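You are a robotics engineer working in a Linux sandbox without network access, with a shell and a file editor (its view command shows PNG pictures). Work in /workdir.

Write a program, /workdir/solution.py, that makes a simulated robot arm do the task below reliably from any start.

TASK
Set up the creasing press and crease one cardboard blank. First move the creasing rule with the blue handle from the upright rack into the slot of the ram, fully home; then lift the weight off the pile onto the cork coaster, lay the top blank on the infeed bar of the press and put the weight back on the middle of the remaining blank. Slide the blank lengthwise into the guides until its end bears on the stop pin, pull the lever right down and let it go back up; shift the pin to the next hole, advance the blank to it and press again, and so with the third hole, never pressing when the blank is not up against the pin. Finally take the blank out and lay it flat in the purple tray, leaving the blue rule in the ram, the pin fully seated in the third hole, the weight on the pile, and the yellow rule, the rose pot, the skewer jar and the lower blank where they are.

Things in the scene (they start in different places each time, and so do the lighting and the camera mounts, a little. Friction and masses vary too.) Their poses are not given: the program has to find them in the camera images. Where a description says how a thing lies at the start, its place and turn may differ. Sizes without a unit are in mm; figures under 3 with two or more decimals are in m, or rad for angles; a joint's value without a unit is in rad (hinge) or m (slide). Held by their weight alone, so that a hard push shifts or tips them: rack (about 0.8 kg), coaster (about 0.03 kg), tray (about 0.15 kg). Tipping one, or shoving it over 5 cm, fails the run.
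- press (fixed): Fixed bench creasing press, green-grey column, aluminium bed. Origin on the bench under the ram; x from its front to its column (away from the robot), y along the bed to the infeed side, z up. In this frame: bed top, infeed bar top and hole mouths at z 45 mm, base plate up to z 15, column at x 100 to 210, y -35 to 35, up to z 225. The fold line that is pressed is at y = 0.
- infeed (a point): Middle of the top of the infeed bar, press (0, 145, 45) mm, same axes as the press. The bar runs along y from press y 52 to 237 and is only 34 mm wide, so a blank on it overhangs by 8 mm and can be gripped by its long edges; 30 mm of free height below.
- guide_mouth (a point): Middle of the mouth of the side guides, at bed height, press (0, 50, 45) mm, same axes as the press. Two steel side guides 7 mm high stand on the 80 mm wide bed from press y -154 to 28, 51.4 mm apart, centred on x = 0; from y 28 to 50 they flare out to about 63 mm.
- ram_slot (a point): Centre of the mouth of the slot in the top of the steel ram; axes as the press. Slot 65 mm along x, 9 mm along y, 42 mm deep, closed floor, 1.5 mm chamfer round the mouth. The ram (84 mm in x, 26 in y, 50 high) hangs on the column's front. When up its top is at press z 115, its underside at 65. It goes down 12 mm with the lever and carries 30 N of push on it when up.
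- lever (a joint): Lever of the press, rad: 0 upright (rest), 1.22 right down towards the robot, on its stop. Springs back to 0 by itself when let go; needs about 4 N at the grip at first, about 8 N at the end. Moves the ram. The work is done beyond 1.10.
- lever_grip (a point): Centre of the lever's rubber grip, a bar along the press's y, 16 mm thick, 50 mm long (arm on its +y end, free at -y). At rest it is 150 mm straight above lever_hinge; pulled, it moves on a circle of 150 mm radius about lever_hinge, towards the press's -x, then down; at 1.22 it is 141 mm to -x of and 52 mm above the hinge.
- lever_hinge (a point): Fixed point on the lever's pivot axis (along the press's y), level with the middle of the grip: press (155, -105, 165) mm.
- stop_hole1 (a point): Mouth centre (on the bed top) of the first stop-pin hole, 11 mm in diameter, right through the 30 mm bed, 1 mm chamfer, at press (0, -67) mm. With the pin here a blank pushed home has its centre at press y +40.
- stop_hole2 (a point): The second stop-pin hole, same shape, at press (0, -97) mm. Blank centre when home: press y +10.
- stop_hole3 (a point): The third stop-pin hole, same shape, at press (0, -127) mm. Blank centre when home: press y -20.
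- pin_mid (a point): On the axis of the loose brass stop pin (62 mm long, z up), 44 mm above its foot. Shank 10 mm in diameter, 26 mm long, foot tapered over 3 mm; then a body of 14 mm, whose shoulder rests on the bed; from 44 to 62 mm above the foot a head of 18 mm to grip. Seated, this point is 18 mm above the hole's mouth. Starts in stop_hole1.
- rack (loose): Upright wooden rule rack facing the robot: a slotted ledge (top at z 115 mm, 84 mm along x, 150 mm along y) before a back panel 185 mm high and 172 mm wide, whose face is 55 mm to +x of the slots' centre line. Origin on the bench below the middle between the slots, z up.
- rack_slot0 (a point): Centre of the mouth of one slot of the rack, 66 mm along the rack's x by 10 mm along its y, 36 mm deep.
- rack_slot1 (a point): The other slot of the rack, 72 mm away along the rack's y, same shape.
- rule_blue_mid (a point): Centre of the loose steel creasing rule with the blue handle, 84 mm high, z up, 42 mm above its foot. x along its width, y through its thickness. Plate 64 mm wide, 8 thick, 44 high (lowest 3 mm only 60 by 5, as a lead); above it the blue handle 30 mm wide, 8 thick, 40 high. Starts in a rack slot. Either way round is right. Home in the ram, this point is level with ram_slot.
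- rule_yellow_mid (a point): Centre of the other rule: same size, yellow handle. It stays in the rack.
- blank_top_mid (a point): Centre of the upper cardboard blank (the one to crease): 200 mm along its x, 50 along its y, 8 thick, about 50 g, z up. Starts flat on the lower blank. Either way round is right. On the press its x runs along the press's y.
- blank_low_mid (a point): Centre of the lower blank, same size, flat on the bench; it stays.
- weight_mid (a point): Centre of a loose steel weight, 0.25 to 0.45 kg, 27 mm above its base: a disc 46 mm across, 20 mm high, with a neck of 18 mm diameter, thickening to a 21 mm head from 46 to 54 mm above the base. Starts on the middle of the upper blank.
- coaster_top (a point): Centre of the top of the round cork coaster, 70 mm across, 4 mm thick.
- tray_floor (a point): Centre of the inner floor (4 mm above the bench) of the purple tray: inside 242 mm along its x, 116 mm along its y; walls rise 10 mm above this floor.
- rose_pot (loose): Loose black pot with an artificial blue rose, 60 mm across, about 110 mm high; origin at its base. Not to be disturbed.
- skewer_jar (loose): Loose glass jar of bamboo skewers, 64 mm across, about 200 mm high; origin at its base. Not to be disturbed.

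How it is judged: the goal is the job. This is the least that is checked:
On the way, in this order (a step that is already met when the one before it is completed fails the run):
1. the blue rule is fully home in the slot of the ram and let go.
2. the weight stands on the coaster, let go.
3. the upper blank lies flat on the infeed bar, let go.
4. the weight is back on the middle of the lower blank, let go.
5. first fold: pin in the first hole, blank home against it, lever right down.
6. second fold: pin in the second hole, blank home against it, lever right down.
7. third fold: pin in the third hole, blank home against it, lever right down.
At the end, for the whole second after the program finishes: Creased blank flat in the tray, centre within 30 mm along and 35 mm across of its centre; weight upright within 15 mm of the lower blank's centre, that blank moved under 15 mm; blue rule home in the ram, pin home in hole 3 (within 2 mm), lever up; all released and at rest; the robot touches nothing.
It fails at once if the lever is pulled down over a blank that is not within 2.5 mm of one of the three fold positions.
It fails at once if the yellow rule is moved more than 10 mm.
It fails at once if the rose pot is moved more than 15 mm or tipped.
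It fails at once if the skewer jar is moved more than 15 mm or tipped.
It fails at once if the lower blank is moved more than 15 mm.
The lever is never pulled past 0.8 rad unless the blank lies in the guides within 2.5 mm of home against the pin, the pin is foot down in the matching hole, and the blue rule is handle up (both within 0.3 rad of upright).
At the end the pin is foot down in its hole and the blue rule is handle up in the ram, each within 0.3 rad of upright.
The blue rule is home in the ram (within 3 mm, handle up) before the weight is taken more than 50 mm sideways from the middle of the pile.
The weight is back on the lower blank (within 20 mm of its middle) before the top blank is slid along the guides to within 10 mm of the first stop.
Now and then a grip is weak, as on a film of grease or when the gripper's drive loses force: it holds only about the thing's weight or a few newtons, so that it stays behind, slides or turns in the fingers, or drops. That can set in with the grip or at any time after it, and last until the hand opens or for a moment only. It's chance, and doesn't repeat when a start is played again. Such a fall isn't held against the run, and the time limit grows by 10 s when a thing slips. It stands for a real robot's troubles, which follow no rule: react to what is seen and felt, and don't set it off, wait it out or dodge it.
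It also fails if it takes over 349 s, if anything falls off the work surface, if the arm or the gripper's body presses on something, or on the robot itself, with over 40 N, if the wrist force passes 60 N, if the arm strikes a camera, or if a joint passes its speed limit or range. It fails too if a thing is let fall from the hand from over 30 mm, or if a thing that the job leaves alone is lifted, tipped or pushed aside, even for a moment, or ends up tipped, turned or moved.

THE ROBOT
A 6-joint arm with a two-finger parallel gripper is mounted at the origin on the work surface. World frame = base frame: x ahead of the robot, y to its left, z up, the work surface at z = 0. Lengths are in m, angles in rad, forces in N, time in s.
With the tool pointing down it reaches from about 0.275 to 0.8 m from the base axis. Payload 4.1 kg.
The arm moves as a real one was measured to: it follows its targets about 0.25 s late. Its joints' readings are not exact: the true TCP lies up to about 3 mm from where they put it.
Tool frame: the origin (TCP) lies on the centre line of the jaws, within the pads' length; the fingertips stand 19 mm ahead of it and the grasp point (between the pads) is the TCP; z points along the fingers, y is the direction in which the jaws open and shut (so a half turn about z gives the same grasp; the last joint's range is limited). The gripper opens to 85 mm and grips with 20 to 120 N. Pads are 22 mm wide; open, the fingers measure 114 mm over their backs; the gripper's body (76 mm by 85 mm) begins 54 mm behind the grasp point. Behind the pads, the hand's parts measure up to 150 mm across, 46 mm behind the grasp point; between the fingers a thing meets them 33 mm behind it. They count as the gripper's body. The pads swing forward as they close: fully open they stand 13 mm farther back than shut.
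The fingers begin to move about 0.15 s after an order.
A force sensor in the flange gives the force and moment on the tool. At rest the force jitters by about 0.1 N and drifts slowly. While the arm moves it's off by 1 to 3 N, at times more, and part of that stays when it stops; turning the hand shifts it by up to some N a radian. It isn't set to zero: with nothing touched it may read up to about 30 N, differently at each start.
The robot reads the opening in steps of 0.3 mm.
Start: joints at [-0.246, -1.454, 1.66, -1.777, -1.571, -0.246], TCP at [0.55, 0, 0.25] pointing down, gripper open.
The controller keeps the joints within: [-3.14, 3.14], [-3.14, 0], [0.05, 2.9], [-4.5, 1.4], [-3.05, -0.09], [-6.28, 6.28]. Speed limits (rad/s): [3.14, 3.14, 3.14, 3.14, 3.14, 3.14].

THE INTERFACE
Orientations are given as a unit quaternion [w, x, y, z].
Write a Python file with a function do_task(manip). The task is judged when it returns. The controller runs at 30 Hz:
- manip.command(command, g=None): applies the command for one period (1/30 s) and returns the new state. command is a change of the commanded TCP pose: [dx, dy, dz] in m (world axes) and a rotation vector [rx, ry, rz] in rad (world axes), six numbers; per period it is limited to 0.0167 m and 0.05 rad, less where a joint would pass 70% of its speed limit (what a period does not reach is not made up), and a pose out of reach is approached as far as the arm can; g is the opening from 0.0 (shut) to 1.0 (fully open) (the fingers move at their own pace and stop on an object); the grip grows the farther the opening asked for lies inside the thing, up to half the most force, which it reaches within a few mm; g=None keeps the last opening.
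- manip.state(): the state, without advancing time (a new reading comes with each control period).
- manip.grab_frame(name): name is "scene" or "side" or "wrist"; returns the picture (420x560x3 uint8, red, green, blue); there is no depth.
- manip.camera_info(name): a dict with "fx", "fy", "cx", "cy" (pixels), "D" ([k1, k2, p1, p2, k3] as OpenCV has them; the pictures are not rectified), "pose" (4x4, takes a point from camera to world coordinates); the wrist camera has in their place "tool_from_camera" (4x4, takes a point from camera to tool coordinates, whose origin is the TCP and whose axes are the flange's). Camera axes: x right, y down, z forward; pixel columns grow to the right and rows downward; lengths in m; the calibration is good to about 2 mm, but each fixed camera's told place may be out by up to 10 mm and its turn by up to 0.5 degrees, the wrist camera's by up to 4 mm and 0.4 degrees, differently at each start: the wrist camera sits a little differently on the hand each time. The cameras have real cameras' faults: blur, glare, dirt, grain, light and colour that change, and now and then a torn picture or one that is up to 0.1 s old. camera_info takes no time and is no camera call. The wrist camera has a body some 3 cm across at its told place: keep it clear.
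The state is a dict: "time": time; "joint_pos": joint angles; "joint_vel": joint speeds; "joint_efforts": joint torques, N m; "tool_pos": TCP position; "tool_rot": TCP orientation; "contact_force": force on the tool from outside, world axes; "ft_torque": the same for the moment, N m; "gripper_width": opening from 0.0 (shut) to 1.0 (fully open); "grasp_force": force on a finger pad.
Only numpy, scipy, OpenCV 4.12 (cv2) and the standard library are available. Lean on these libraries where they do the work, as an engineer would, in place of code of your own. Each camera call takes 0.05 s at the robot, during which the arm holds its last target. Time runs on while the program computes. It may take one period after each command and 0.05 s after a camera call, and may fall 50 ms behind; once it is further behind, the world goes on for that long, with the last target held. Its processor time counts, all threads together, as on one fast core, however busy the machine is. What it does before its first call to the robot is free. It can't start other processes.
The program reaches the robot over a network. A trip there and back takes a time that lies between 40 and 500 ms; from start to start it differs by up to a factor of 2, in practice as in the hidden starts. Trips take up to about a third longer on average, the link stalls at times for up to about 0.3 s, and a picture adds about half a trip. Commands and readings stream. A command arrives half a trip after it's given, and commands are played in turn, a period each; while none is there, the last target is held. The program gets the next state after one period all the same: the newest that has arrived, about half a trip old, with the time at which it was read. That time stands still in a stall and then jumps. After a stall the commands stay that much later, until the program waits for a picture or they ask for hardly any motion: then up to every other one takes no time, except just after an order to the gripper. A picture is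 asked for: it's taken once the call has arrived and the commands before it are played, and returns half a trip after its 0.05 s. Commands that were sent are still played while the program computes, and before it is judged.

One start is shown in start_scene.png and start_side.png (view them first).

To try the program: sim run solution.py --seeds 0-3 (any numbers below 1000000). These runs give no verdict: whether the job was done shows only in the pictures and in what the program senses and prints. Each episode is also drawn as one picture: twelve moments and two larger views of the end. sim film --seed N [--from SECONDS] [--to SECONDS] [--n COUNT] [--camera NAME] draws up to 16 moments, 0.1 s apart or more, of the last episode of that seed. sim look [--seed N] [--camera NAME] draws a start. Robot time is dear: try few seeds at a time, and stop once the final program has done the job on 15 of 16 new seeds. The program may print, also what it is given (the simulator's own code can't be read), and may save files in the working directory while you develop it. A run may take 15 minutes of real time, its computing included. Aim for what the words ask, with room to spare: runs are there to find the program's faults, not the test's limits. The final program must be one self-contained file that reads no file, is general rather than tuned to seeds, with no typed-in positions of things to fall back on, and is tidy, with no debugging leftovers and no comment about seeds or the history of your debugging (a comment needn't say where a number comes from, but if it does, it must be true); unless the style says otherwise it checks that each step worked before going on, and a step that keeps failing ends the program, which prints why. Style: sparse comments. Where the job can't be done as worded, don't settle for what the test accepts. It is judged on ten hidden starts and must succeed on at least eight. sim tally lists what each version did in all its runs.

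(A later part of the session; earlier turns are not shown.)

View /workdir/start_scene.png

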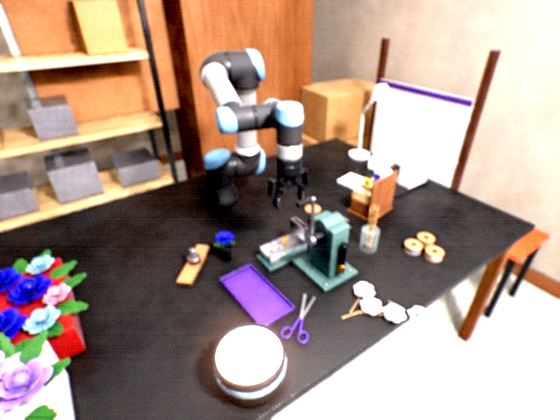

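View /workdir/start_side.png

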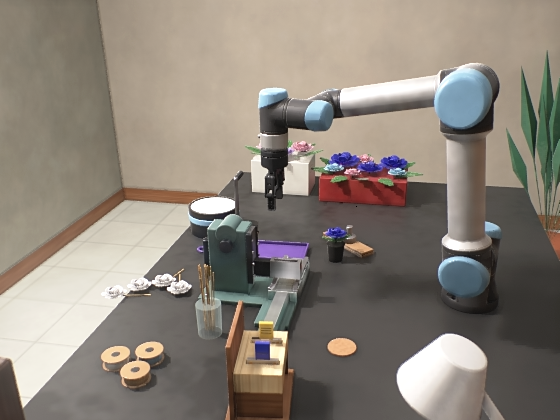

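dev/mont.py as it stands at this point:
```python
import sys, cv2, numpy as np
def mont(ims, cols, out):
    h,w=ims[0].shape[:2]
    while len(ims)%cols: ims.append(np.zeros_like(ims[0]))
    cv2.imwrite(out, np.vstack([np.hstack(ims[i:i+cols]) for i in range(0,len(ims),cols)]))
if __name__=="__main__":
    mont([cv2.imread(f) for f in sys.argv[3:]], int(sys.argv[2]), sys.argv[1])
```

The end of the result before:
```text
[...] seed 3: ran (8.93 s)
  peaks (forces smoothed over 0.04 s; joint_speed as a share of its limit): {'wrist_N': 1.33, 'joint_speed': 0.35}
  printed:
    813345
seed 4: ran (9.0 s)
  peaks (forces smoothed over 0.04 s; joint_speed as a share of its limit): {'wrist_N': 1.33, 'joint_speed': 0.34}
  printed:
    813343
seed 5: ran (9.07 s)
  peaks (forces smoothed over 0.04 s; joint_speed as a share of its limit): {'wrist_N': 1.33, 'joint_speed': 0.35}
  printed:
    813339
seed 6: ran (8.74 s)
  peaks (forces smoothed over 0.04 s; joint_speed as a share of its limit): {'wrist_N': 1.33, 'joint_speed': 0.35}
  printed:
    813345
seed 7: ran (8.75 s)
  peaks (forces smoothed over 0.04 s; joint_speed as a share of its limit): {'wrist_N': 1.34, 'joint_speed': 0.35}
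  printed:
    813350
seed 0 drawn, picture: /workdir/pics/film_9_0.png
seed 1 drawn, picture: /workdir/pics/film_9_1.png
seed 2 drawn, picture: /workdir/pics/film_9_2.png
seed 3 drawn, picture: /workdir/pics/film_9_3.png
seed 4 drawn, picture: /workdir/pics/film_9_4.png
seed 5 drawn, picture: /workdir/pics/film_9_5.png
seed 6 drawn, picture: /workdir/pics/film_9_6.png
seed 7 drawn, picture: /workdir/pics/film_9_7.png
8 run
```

```bash
cd /workdir; cd data; mv sv_813342.pkl sv0.pkl; mv sv_813343.pkl sv4.pkl; mv sv_813339.pkl sv5.pkl; mv sv_813345.pkl sv6.pkl; mv sv_813350.pkl sv7.pkl; cd ..; python3 -c "
import pickle,sys,numpy as np
sys.path.insert(0,'dev');from mont import mont
ims=[]
for k in (0,4,5,6,7):
    d=pickle.load(open(f'data/sv{k}.pkl','rb'))
    ims+=[d['shots'][i][0][...,::-1] for i in (3,1,2)]
    print(d['info']['wrist'], [s['tool_pos'] for _,s in d['shots']][:2])
mont(ims,3,'/tmp/m.png')"
```

View /tmp/m.png

```text
{'fx': 426.3875, 'fy': 426.3875, 'cx': 272.7625, 'cy': 183.51250000000002, 'D': array([ 0.16, -0.22,  0.  ,  0.  ,  0.  ]), 'tool_from_camera': array([[ 2.43954733e-04, -9.48369543e-01, -3.17167384e-01,
         8.13342079e-02],
       [ 9.99999962e-01,  1.90494188e-04,  1.99566038e-04,
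         2.45717626e-02],
       [-1.28843809e-04, -3.17167421e-01,  9.48369554e-01,
        -1.23216881e-01],
       [ 0.00000000e+00,  0.00000000e+00,  0.00000000e+00,
         1.00000000e+00]])} [array([5.49983362e-01, 1.28075960e-05, 2.50307662e-01]), array([5.20029515e-01, 3.64710824e-06, 4.80131792e-01])]
{'fx': 426.3875, 'fy': 426.3875, 'cx': 272.7625, 'cy': 183.51250000000002, 'D': array([ 0.16, -0.22,  0.  ,  0.  ,  0.  ]), 'tool_from_camera': array([[ 2.43954733e-04, -9.48369543e-01, -3.17167384e-01,
         8.13343342e-02],
       [ 9.99999962e-01,  1.90494188e-04,  1.99566038e-04,
         2.45694981e-02],
       [-1.28843809e-04, -3.17167421e-01,  9.48369554e-01,
        -1.23216373e-01],
       [ 0.00000000e+00,  0.00000000e+00,  0.00000000e+00,
         1.00000000e+00]])} [array([5.49983362e-01, 1.28075960e-05, 2.50307662e-01]), array([5.20024902e-01, 4.95952739e-06, 4.80145065e-01])]
{'fx': 426.3875, 'fy': 426.3875, 'cx': 272.7625, 'cy': 183.51250000000002, 'D': array([ 0.16, -0.22,  0.  ,  0.  ,  0.  ]), 'tool_from_camera': array([[ 2.43954733e-04, -9.48369543e-01, -3.17167384e-01,
         8.13339323e-02],
       [ 9.99999962e-01,  1.90494188e-04,  1.99566038e-04,
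         2.45708728e-02],
       [-1.28843809e-04, -3.17167421e-01,  9.48369554e-01,
        -1.23216964e-01],
       [ 0.00000000e+00,  0.00000000e+00,  0.00000000e+00,
         1.00000000e+00]])} [array([5.49983362e-01, 1.28075960e-05, 2.50307662e-01]), array([5.20020051e-01, 3.16760239e-06, 4.80137455e-01])]
{'fx': 426.3875, 'fy': 426.3875, 'cx': 272.7625, 'cy': 183.51250000000002, 'D': array([ 0.16, -0.22,  0.  ,  0.  ,  0.  ]), 'tool_from_camera': array([[ 2.43954733e-04, -9.48369543e-01, -3.17167384e-01,
         8.13345182e-02],
       [ 9.99999962e-01,  1.90494188e-04,  1.99566038e-04,
         2.45704549e-02],
       [-1.28843809e-04, -3.17167421e-01,  9.48369554e-01,
        -1.23216379e-01],
       [ 0.00000000e+00,  0.00000000e+00,  0.00000000e+00,
         1.00000000e+00]])} [array([5.49983362e-01, 1.28075960e-05, 2.50307662e-01]), array([5.20030520e-01, 1.88690172e-07, 4.80116877e-01])]
{'fx': 426.3875, 'fy': 426.3875, 'cx': 272.7625, 'cy': 183.51250000000002, 'D': array([ 0.16, -0.22,  0.  ,  0.  ,  0.  ]), 'tool_from_camera': array([[ 2.43954733e-04, -9.48369543e-01, -3.17167384e-01,
         8.13350956e-02],
       [ 9.99999962e-01,  1.90494188e-04,  1.99566038e-04,
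         2.45683091e-02],
       [-1.28843809e-04, -3.17167421e-01,  9.48369554e-01,
        -1.23215506e-01],
       [ 0.00000000e+00,  0.00000000e+00,  0.00000000e+00,
         1.00000000e+00]])} [array([5.49979466e-01, 7.18653457e-06, 2.50301858e-01]), array([ 5.20031765e-01, -1.65582089e-07,  4.80122845e-01])]
```

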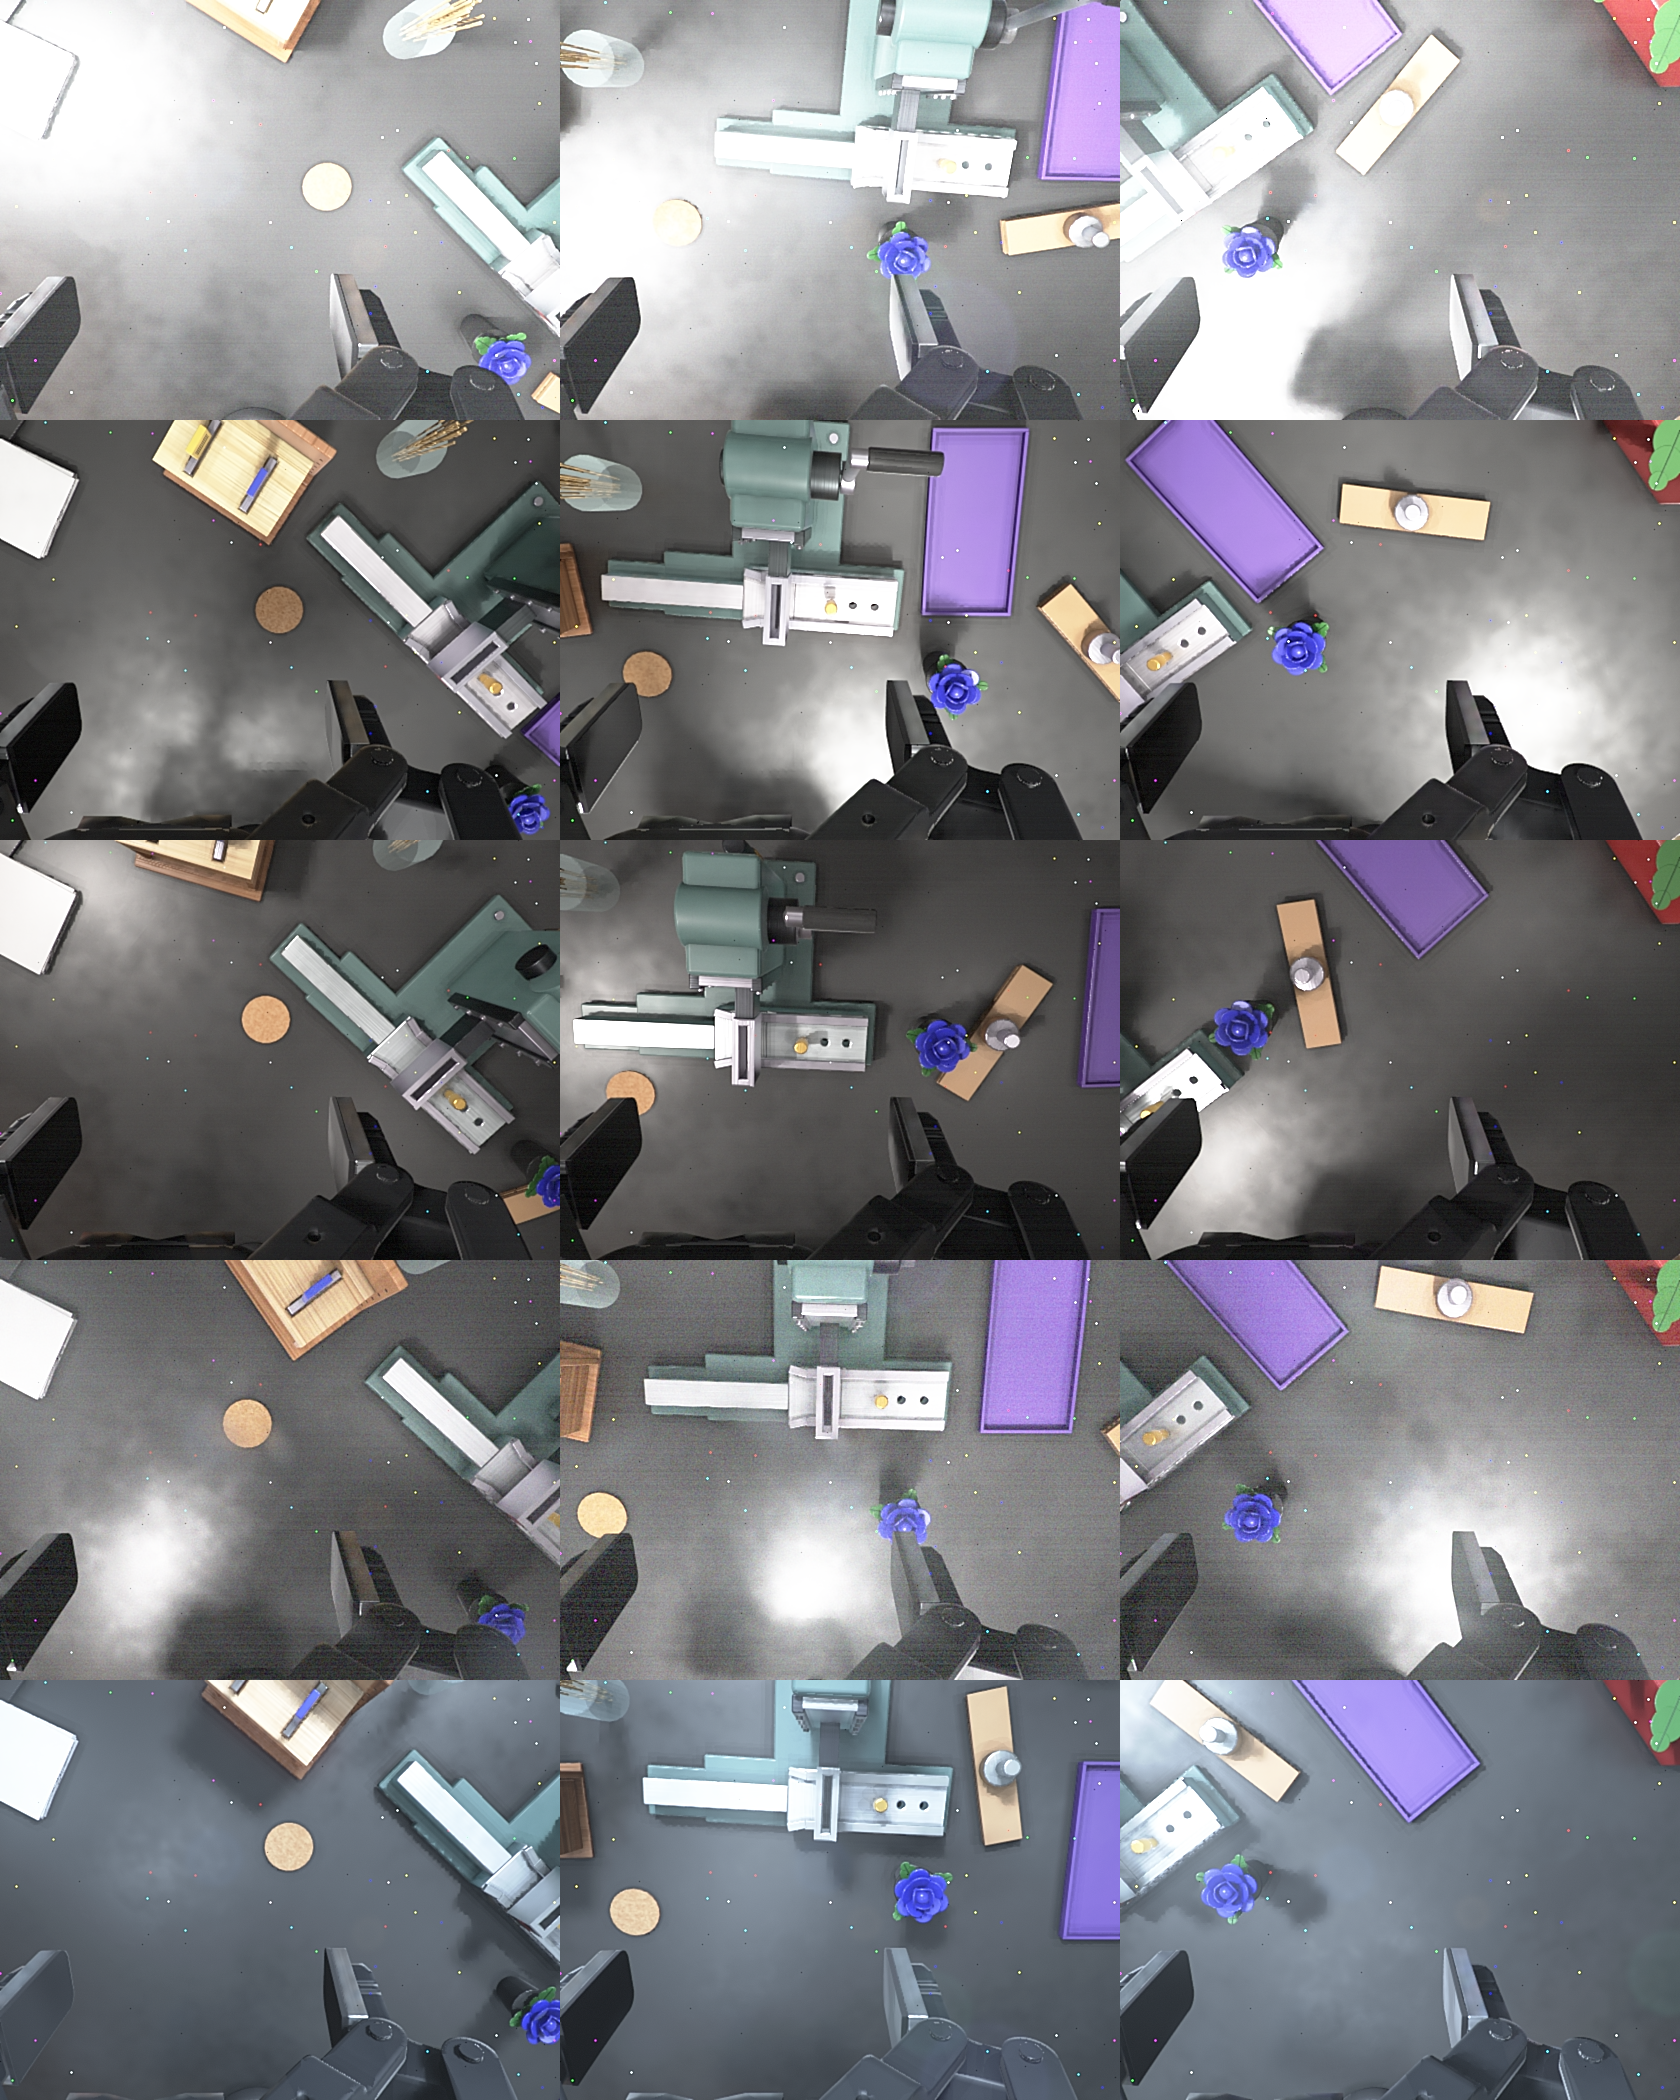

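```bash
cd /workdir; cat > dev/v0.py <<'E'
import pickle,sys,numpy as np,cv2
from scipy.spatial.transform import Rotation as Rot
sys.path.insert(0,'dev');from mont import mont
def T(s):
    M=np.eye(4);M[:3,:3]=Rot.from_quat(np.roll(s['tool_rot'],-1)).as_matrix();M[:3,3]=s['tool_pos'];return M
def ortho(im,s,I,z,x0,x1,y0,y1,res):
    C=np.linalg.inv(T(s)@I['tool_from_camera'])
    X,Y=np.meshgrid(np.arange(x1,x0,-res),np.arange(y1,y0,-res),indexing='ij')
    P=np.stack([X,Y,X*0+z],-1)@C[:3,:3].T+C[:3,3]
    x,y=P[...,0]/P[...,2],P[...,1]/P[...,2];r=np.minimum(x*x+y*y,.8);k=1+.16*r-.22*r*r
    return cv2.remap(im,(x*k*I['fx']+I['cx']).astype('f4'),(y*k*I['fy']+I['cy']).astype('f4'),cv2.INTER_LINEAR)
if __name__=='__main__':
  ims=[]
  for k in (0,4,5,6,7):
    d=pickle.load(open(f'data/sv{k}.pkl','rb'));o=None
    for i in (3,2,1):
        im,s=d['shots'][i];im=im.copy();im[262:]=0
        q=ortho(im,s,d['info']['wrist'],0.02,.1,.9,-.7,.7,.002)
        o=q if o is None else np.where(q.max(2,keepdims=True)>0,q,o)
    o=o[...,::-1].copy();o[::50]=(0,0,200);o[:,::50]=(0,0,200);ims.append(o)
  mont(ims,2,'/tmp/m.png')
  mont([pickle.load(open(f'data/sv{k}.pkl','rb'))['shots'][0][0][...,::-1] for k in (0,4,5,6,7)],3,'/tmp/m2.png')
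E
python3 dev/v0.py
```

View /tmp/m.png

View /tmp/m2.png

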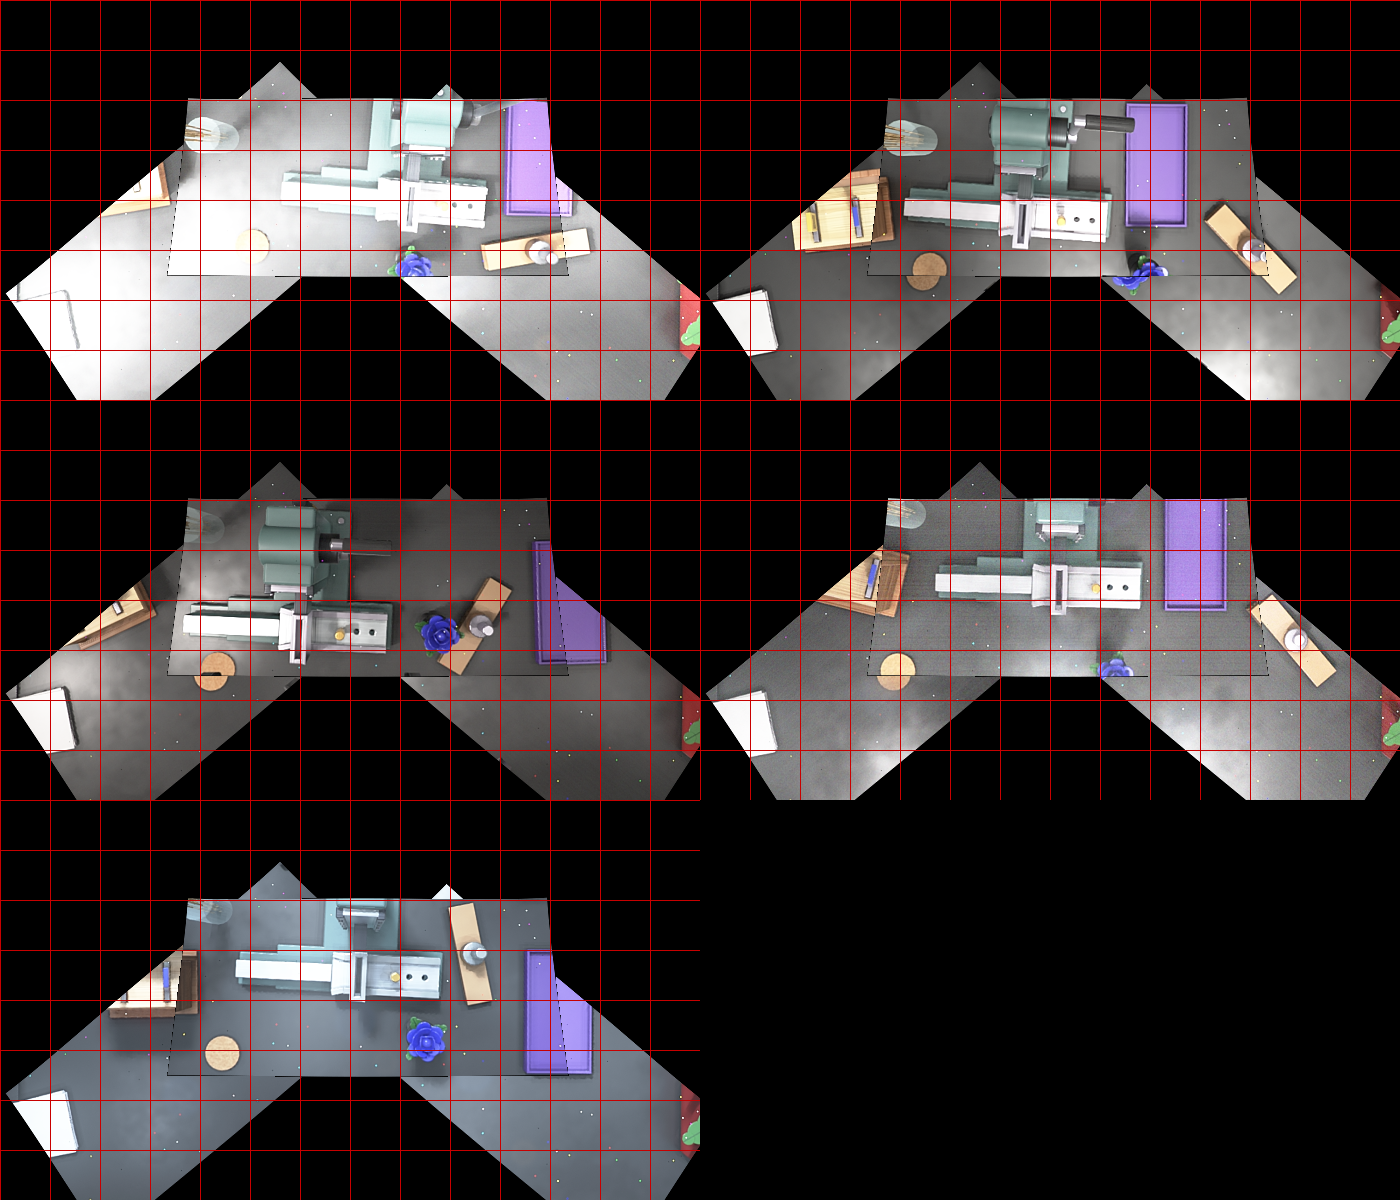

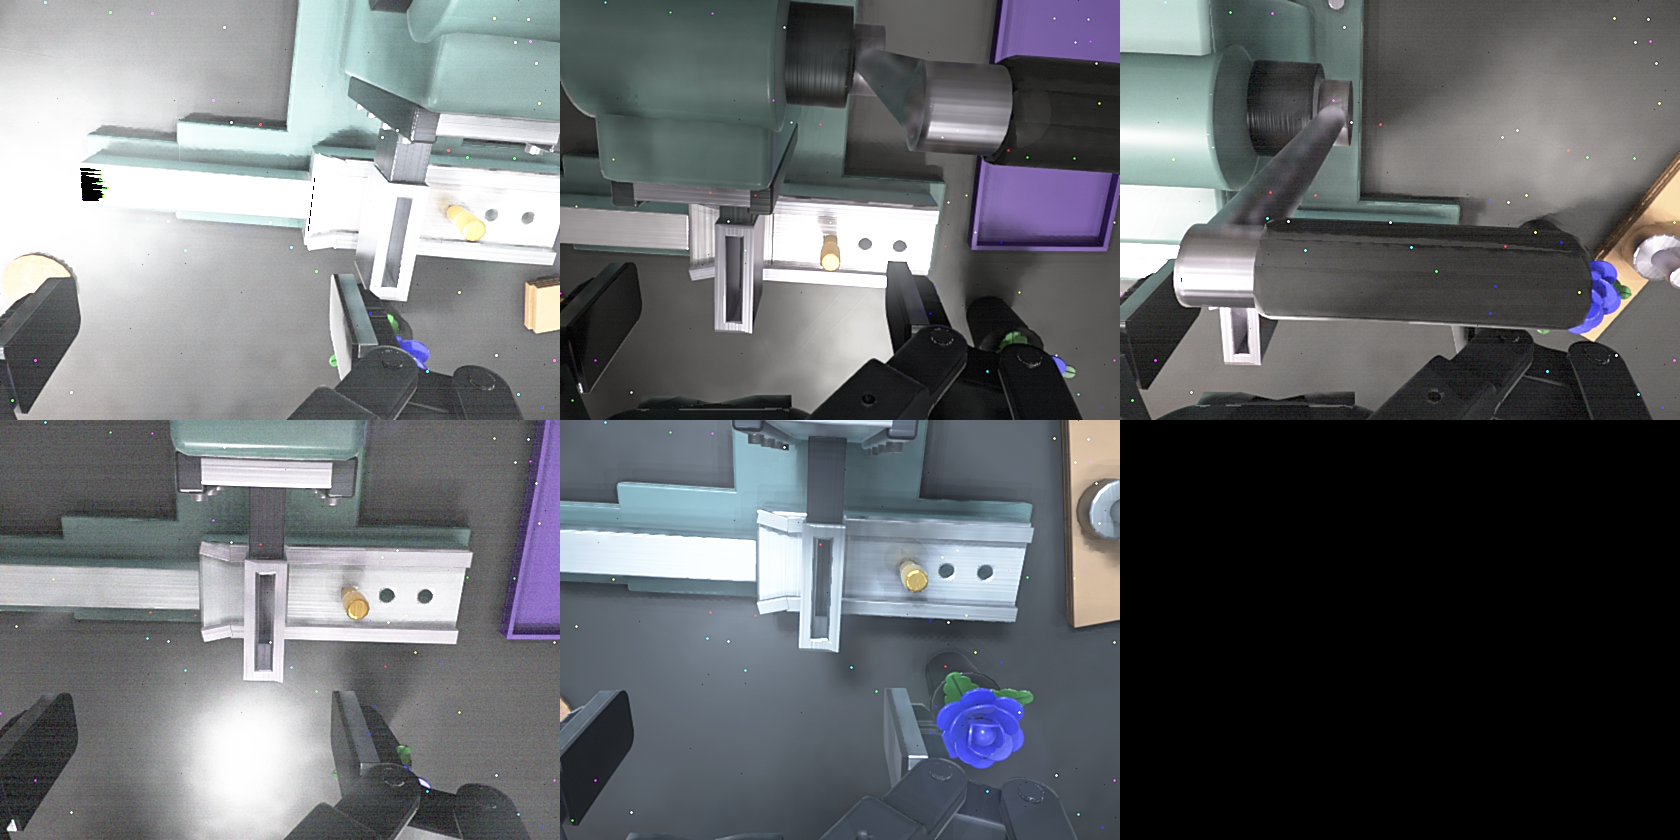

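```bash
cd /workdir; mkdir -p src; cat > src/a_head.py <<'E'
"""Set up the creasing press and crease one blank three times.

Things are located by fitting edge models to wrist-camera pictures; every contact is made by feel.
Lengths are in mm, poses are 4x4 matrices.
"""
import cv2
import numpy as np
from scipy.ndimage import gaussian_filter1d, maximum_filter1d
from scipy.optimize import least_squares
from scipy.spatial.transform import Rotation

cv2.setNumThreads(1)

PI = np.pi
DT = 1 / 30
UP = np.array([0.0, 0.0, 1.0])
FLIP = np.diag([1.0, -1.0, -1.0])


class Failed(Exception):
    """A step did not work."""


# ---------------------------------------------------------------- geometry

def rot(vector):
    return Rotation.from_rotvec(vector).as_matrix()


def pose(position=(0, 0, 0), rotation=np.eye(3)):
    T = np.eye(4)
    T[:3, :3], T[:3, 3] = rotation, position
    return T


def flat_pose(x, y, z=0.0, yaw=0.0):
    return pose((x, y, z), rot(UP * yaw))


def at(T, points):
    return np.asarray(points, float) @ T[:3, :3].T + T[:3, 3]


def inside(T, points):
    return (np.asarray(points, float) - T[:3, 3]) @ T[:3, :3]


def yaw_of(T):
    return np.arctan2(T[1, 0], T[0, 0])


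def wrap(angle, period=2 * PI):
    return (angle + period / 2) % period - period / 2


def unit(v):
    return v / np.maximum(np.linalg.norm(v, axis=-1, keepdims=True), 1e-9)


def nudged(T, step):
    return T @ pose(step[:3], rot(step[3:]))


E
cat > src/b_vision.py <<'E'
# ---------------------------------------------------------------- edge models
# A model has one row per edge sample: point, tangent, and a sign that is +1 if the left of the
# tangent (seen from above) is the brighter side, -1 if it is the darker, 0 if it may be either.

def line(a, b, sign=0, step=3.0):
    a, b = np.array(a, float), np.array(b, float)
    n = max(2, int(np.linalg.norm(b - a) / step))
    points = a + (np.arange(n)[:, None] + 0.5) / n * (b - a)
    return np.c_[points, np.tile(unit(b - a), (n, 1)), np.full(n, sign)]


def rectangle(x0, x1, y0, y1, z, sign=0, step=3.0):
    c = [(x0, y0, z), (x1, y0, z), (x1, y1, z), (x0, y1, z)]
    return np.vstack([line(c[i - 1], c[i], sign, step) for i in range(4)])


def circle(x, y, z, radius, sign=0, n=36):
    a = np.arange(n) * 2 * PI / n
    c, s, o = np.cos(a), np.sin(a), np.zeros(n)
    return np.c_[x + radius * c, y + radius * s, o + z, -s, c, o, o + sign]


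# ---------------------------------------------------------------- vision

class Camera:
    def __init__(self, info):
        self.focal = np.array([info["fx"], info["fy"]])
        self.centre = np.array([info["cx"], info["cy"]])
        self.K = np.array([[info["fx"], 0, info["cx"]], [0, info["fy"], info["cy"]], [0, 0, 1]])
        self.D = np.array(info["D"], float)
        self.mount = np.array(info["tool_from_camera"], float)
        self.mount[:3, 3] *= 1000


class View:
    """An undistorted wrist picture and the tool pose it was taken from."""

    def __init__(self, camera, picture, tool, opening):
        self.camera, self.tool = camera, tool
        median = cv2.medianBlur(picture, 3)
        speck = cv2.absdiff(picture, median).max(axis=2, keepdims=True) > 40
        self.rgb = cv2.undistort(np.where(speck, median, picture), camera.K, camera.D).astype(np.float32)
        free = cv2.undistort(np.full(picture.shape[:2], 255, np.uint8), camera.K, camera.D) // 255
        for x, y0, y1, z0, z1 in finger_boxes(opening):
            corners = [(a, b, c) for a in (-x, x) for b in (y0, y1) for c in (z0, z1)]
            hull = cv2.convexHull(self.project(at(tool, corners)).astype(np.int32))
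            cv2.fillConvexPoly(free, hull, 0)
            cv2.polylines(free, [hull], True, 0, 12)
        self.free = cv2.erode(free, np.ones((5, 5), np.uint8), borderValue=0).astype(np.float32)

    def eye(self, mount=None):
        return self.tool @ (self.camera.mount if mount is None else mount)

    def project(self, points, mount=None):
        q = inside(self.eye(mount), points)
        return q[..., :2] / np.maximum(q[..., 2:], 1.0) * self.camera.focal + self.camera.centre

    def rectify(self, image, origin, size, scale):
        """The image as it maps onto the level plane through origin; columns run along x, rows along y."""
        E = np.linalg.inv(self.eye())
        H = self.camera.K @ np.c_[E[:3, 0] * scale, E[:3, 1] * scale, at(E, origin)]
        return cv2.warpPerspective(image, H, size, flags=cv2.INTER_LINEAR | cv2.WARP_INVERSE_MAP)


def sample(image, pixels):
    return cv2.remap(image, pixels.astype(np.float32), None, cv2.INTER_LINEAR)


def grey(rgb):
    return rgb.mean(axis=-1)


def metal(rgb):
    return rgb[..., 0]


def warm(rgb):
    return 255 * (rgb[..., 0] - rgb[..., 2]) / (rgb.max(axis=-1) + 60)


def card(rgb):
    return 0.5 * rgb[..., 0] + warm(rgb)


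def purple(rgb):
    return 255 * ((rgb[..., 0] + rgb[..., 2]) / 2 - rgb[..., 1]) / (rgb.max(axis=-1) + 60)


def blue(rgb):
    return 255 * (rgb[..., 2] - rgb[..., :2].max(axis=-1)) / (rgb.max(axis=-1) + 60)


def search(views, model, shade, yaws, box, z=0.0, scale=2.5, avoid=()):
    """Best level pose of a model with its origin in box = (x0, x1, y0, y1), and its score (0 to 1)."""
    half = int(np.linalg.norm(model[:, :2], axis=1).max() / scale) + 2
    corner = np.array([box[0], box[2]]) - half * scale
    size = tuple(cv2.getOptimalDFTSize(int((b - a) / scale) + 2 * half + 1) for a, b in (box[:2], box[2:]))
    spectra = {}
    for level in np.unique(model[:, 2]):
        field, count = 0, 0
        for view in views:
            image, free = (view.rectify(i, (*corner, z + level), size, scale)
                           for i in (cv2.GaussianBlur(shade(view.rgb), (0, 0), 0.8), view.free))
            image = cv2.GaussianBlur(image, (0, 0), 1.0)
            free = cv2.erode(free, np.ones((5, 5), np.uint8))
            slope = (cv2.Sobel(image, -1, 1, 0) + 1j * cv2.Sobel(image, -1, 0, 1)) / 8
            field, count = field + free * slope / (np.abs(slope) + 2), count + free
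        spectra[level] = fft.fft2(field / np.maximum(count, 1))
    grid = np.stack(np.meshgrid(np.arange(size[0]), np.arange(size[1])), axis=-1) * scale + corner
    allowed = np.all((grid >= box[::2]) & (grid <= box[1::2]), axis=-1)
    for centre, radius in avoid:
        allowed &= np.linalg.norm(grid - centre[:2], axis=-1) > radius
    best = -1.0, None
    for yaw in yaws:
        R, total = rot(UP * yaw), 0
        for level, spectrum in spectra.items():
            rows = model[model[:, 2] == level]
            cells = np.rint(rows[:, :3] @ R.T / scale).astype(int)
            tangent = rows[:, 3:6] @ R.T
            template = np.zeros_like(spectrum)
            np.add.at(template, (cells[:, 1], cells[:, 0]), rows[:, 6] * (1j * tangent[:, 0] - tangent[:, 1]))
            total = total + spectrum * fft.fft2(template).conj()
        score = fft.ifft2(total).real * allowed / np.count_nonzero(model[:, 6])
        peak = np.unravel_index(score.argmax(), score.shape)
        if score[peak] > best[0]:
            best = score[peak], flat_pose(*grid[peak], z, yaw)
    return best[1], best[0]


def match_edges(view, image, model, T, reach, solids):
    """Looks across each visible model edge for a picture edge within reach pixels."""
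    points = at(T, model[:, :3])
    pixels = view.project(points)
    along = unit(view.project(points + model[:, 3:6] @ T[:3, :3].T) - pixels)
    normals = np.c_[along[:, 1], -along[:, 0]]
    offsets = np.arange(-reach - 1, reach + 1.25, 0.5)
    rays = pixels[:, None] + offsets[:, None] * normals[:, None]
    visible = sample(view.free, rays).min(axis=1) > 0.99
    for solid in solids:
        visible &= ~solid.hides(points, view.eye()[:3, 3])
    profile = sum(sample(image, rays + k * along[:, None]) for k in (-1.5, 0, 1.5)) / 3
    slope = 2 * gaussian_filter1d(profile, 1.4, axis=1, order=1, mode="nearest")
    slope = np.where(model[:, 6:] == 0, np.abs(slope), slope * model[:, 6:])
    left, mid, right = slope[:, :-2], slope[:, 1:-1], slope[:, 2:]
    merit = mid * ((mid >= left) & (mid > right) & (mid > 2.5)) * np.exp(-(offsets[1:-1] / reach) ** 2)
    found = np.flatnonzero(visible & (merit.max(axis=1) > 0))
    k = merit[found].argmax(axis=1)
    a, b, c = left[found, k], mid[found, k], right[found, k]
    shift = offsets[k + 1] + 0.25 * (a - c) / (a - 2 * b + c)
    return model[found, :3], pixels[found] + shift[:, None] * normals[found], normals[found], visible.sum()


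def fit(views, model, shade, T, spread, reaches=(7, 4, 2.5), solids=(), mount_spread=np.zeros(6)):
    """Refines pose T, and the camera's mount with it if mount_spread allows.

    A spread is the prior deviation of the six pose parameters; zero holds one fixed.
    Returns the pose and the share of the visible edges that agree with it.
    """
    camera = views[0].camera
    images = [shade(view.rgb) for view in views]
    spread = np.r_[spread, mount_spread]
    free = np.flatnonzero(spread)

    def unpack(x):
        step = np.zeros(12)
        step[free] = x * spread[free]
        return nudged(T, step[:6]), nudged(np.eye(4), step[6:]) @ camera.mount

    def misfit(x):
        thing, mount = unpack(x)
        return np.concatenate([((view.project(at(thing, points), mount) - pixels) * normals).sum(axis=1)
                               for view, (points, pixels, normals, _) in zip(views, matches)])

    def cost(x):
        r = misfit(x)
        return np.r_[np.sign(r) * 0.6 * np.sqrt(np.log1p((r / 0.6) ** 2)), x]

    x = np.zeros(len(free))
    told = camera.mount
    for reach in reaches:
        thing, camera.mount = unpack(x)
        matches = [match_edges(v, i, model, thing, reach, solids) for v, i in zip(views, images)]
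        camera.mount = told
        x = least_squares(cost, x, method="lm", ftol=1e-4, max_nfev=20 * len(x)).x
    visible = max(sum(m[3] for m in matches), 0.3 * len(model))
    share = np.count_nonzero(np.abs(misfit(x)) < 1.3) / visible
    thing, camera.mount = unpack(x)
    return thing, share


# ---------------------------------------------------------------- solids

class Box:
    def __init__(self, T, x0, x1, y0, y1, z0, z1):
        self.T, self.low, self.high = T, np.array([x0, y0, z0], float), np.array([x1, y1, z1], float)

    def distance(self, points):
        q = inside(self.T, points)
        out = np.maximum(self.low - q, q - self.high)
        return np.linalg.norm(np.maximum(out, 0), axis=-1) + np.minimum(out.max(axis=-1), 0)

    def hides(self, points, eye):
        q = inside(self.T, points)
        ray = unit(inside(self.T, eye) - q) + 1e-9
        a, b = (self.low - q) / ray, (self.high - q) / ray
        return np.maximum(np.minimum(a, b).max(axis=1), 3.0) < np.maximum(a, b).min(axis=1)


def tip_ahead(opening):
    """How far the fingertips stand ahead of the TCP; they swing on a parallelogram."""
    return np.sqrt(57.5 ** 2 - (opening / 2 - 5.5) ** 2) - 38.2


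def finger_boxes(opening):
    """Half width in x and the y and z ranges of the fingers' parts, in the tool frame."""
    gap, tip = opening / 2, tip_ahead(opening)
    parts = [(11, gap, gap + 9, tip - 20, tip), (12, gap, gap + 15, tip - 38, tip - 18),
             (19, max(gap - 25, 0), gap + 30, tip - 58, tip - 36), (19, 0, min(gap + 55, 75), -75, tip - 54)]
    return parts + [(x, -y1, -y0, z0, z1) for x, y0, y1, z0, z1 in parts]


E
sed -i 's/^from scipy.ndimage/from scipy import fft\nfrom scipy.ndimage/' src/a_head.py
cat > dev/t1.py <<'E'
import pickle,sys,time
sys.path.insert(0,'dev');from mont import mont
exec(open('src/a_head.py').read()+open('src/b_vision.py').read())
np.set_printoptions(precision=2,suppress=True)
def TT(s): return pose(s['tool_pos']*1000,Rotation.from_quat(np.roll(s['tool_rot'],-1)).as_matrix())
BAR=np.vstack([line((17,56,45),(17,237,45),1),line((17,237,45),(-17,237,45),1),line((-17,237,45),(-17,56,45),1)])
HOLES=np.vstack([circle(0,y,45,5.8,-1,20) for y in(-97,-127)])
PC=np.vstack([BAR,HOLES,line((-40,-20,45),(-40,-154,45),1),line((-40,-154,45),(40,-154,45),1),line((40,-154,45),(40,-20,45),1)])
RAM=rectangle(-42,42,-13,13,115,0,2)
ims=[]
for k in (0,4,5,6,7):
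    d=pickle.load(open(f'data/sv{k}.pkl','rb'));cam=Camera(d['info']['wrist'])
    V=[View(cam,im,TT(s),85) for im,s in d['shots']]
    for name,M,sh,yaws in (('press',PC,metal,np.arange(-.6,.61,.03)),('pile',rectangle(-100,100,-25,25,16,1),card,np.arange(0,PI,.05)),('coaster',circle(0,0,4,35,1,60),card,[0]),('tray',rectangle(-124,124,-61,61,14,1),purple,np.arange(0,PI,.04))):
        t=time.time();T,sc=search(V[1:],M,sh,yaws,(200,780,-600,600));print(k,name,T[:3,3],round(yaw_of(T),2),round(sc,2),round(time.time()-t,2))
        if name=='press':P=T
    v=V[0] if k in(6,7) else V[1]
    t=time.time();P,sh=fit([v],np.vstack([BAR,HOLES,HOLES,RAM]),metal,P,[10,10,3,.003,.003,.1],(10,7,4,2.5));print(P[:3,3],sh,time.time()-t)
    if k in (4,6,7):
      for z in (15,52,115)[:3 if k==6 else 2]:
        X,Y=np.meshgrid(np.arange(110 if z!=52 else 50,-50,-1/3),np.arange(260,-180,-1/3),indexing='ij')
        o=sample(v.rgb,v.project(at(P,np.stack([X,Y,X*0+z],-1))))[...,::-1].astype('u1').copy()
        o[::30,::3]=(0,0,255);o[::3,::30]=(0,0,255);o[np.abs(X)<.1]=(0,255,0);o[np.abs(Y)<.1]=(0,255,0);ims.append(o)
cv2.imwrite('/tmp/m.png',np.vstack(ims[:4]));cv2.imwrite('/tmp/m2.png',np.vstack(ims[4:]))
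E
python3 dev/t1.py
```

View /tmp/m.png

View /tmp/m2.png

```text
0 press [ 505. -105.    0.] -0.06 0.79 0.2
0 pile [ 402.5 -377.5    0. ] 1.75 0.78 0.18
0 coaster [402.5 202.5   0. ] 0.0 0.77 0.05
0 tray [ 592.5 -375.     0. ] 0.04 0.34 0.26
[ 503.56 -104.81    1.37] 0.7133956386292835 0.01897454261779785
4 press [472.5  42.5   0. ] -0.06 0.8 0.19
4 pile [ 400. -405.    0.] 0.75 0.84 0.18
4 coaster [352.5 250.    0. ] 0.0 0.93 0.05
4 tray [ 570.  -217.5    0. ] 3.12 0.74 0.24
[473.63  45.07  -4.58] 0.9719626168224299 0.017627716064453125
5 press [447.5  85.    0. ] -0.03 0.77 0.19
5 pile [ 445. -255.    0.] 2.6 0.81 0.17
5 coaster [352.5 275.    0. ] 0.0 0.94 0.05
5 tray [ 495.  -447.5    0. ] 0.04 0.41 0.25
[447.46  84.47  -4.15] 0.9875389408099688 0.015345335006713867
6 press [532.5 -17.5   0. ] -0.03 0.91 0.18
6 pile [ 420.  -487.5    0. ] 0.7 0.89 0.18
6 coaster [352.5 312.5   0. ] 0.0 0.94 0.05
6 tray [ 602.5 -295.     0. ] 3.12 0.6 0.25
[530.66 -19.05  -2.11] 0.9724137931034482 0.018756389617919922
7 press [552.5 -17.5   0. ] -0.03 0.9 0.19
7 pile [ 592.5 -242.5    0. ] 0.2 0.88 0.18
7 coaster [387.5 265.    0. ] 0.0 0.95 0.05
7 tray [ 477.5 -417.5    0. ] 0.04 0.53 0.27
[552.83 -17.65  -4.53] 0.972027972027972 0.015584468841552734
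```

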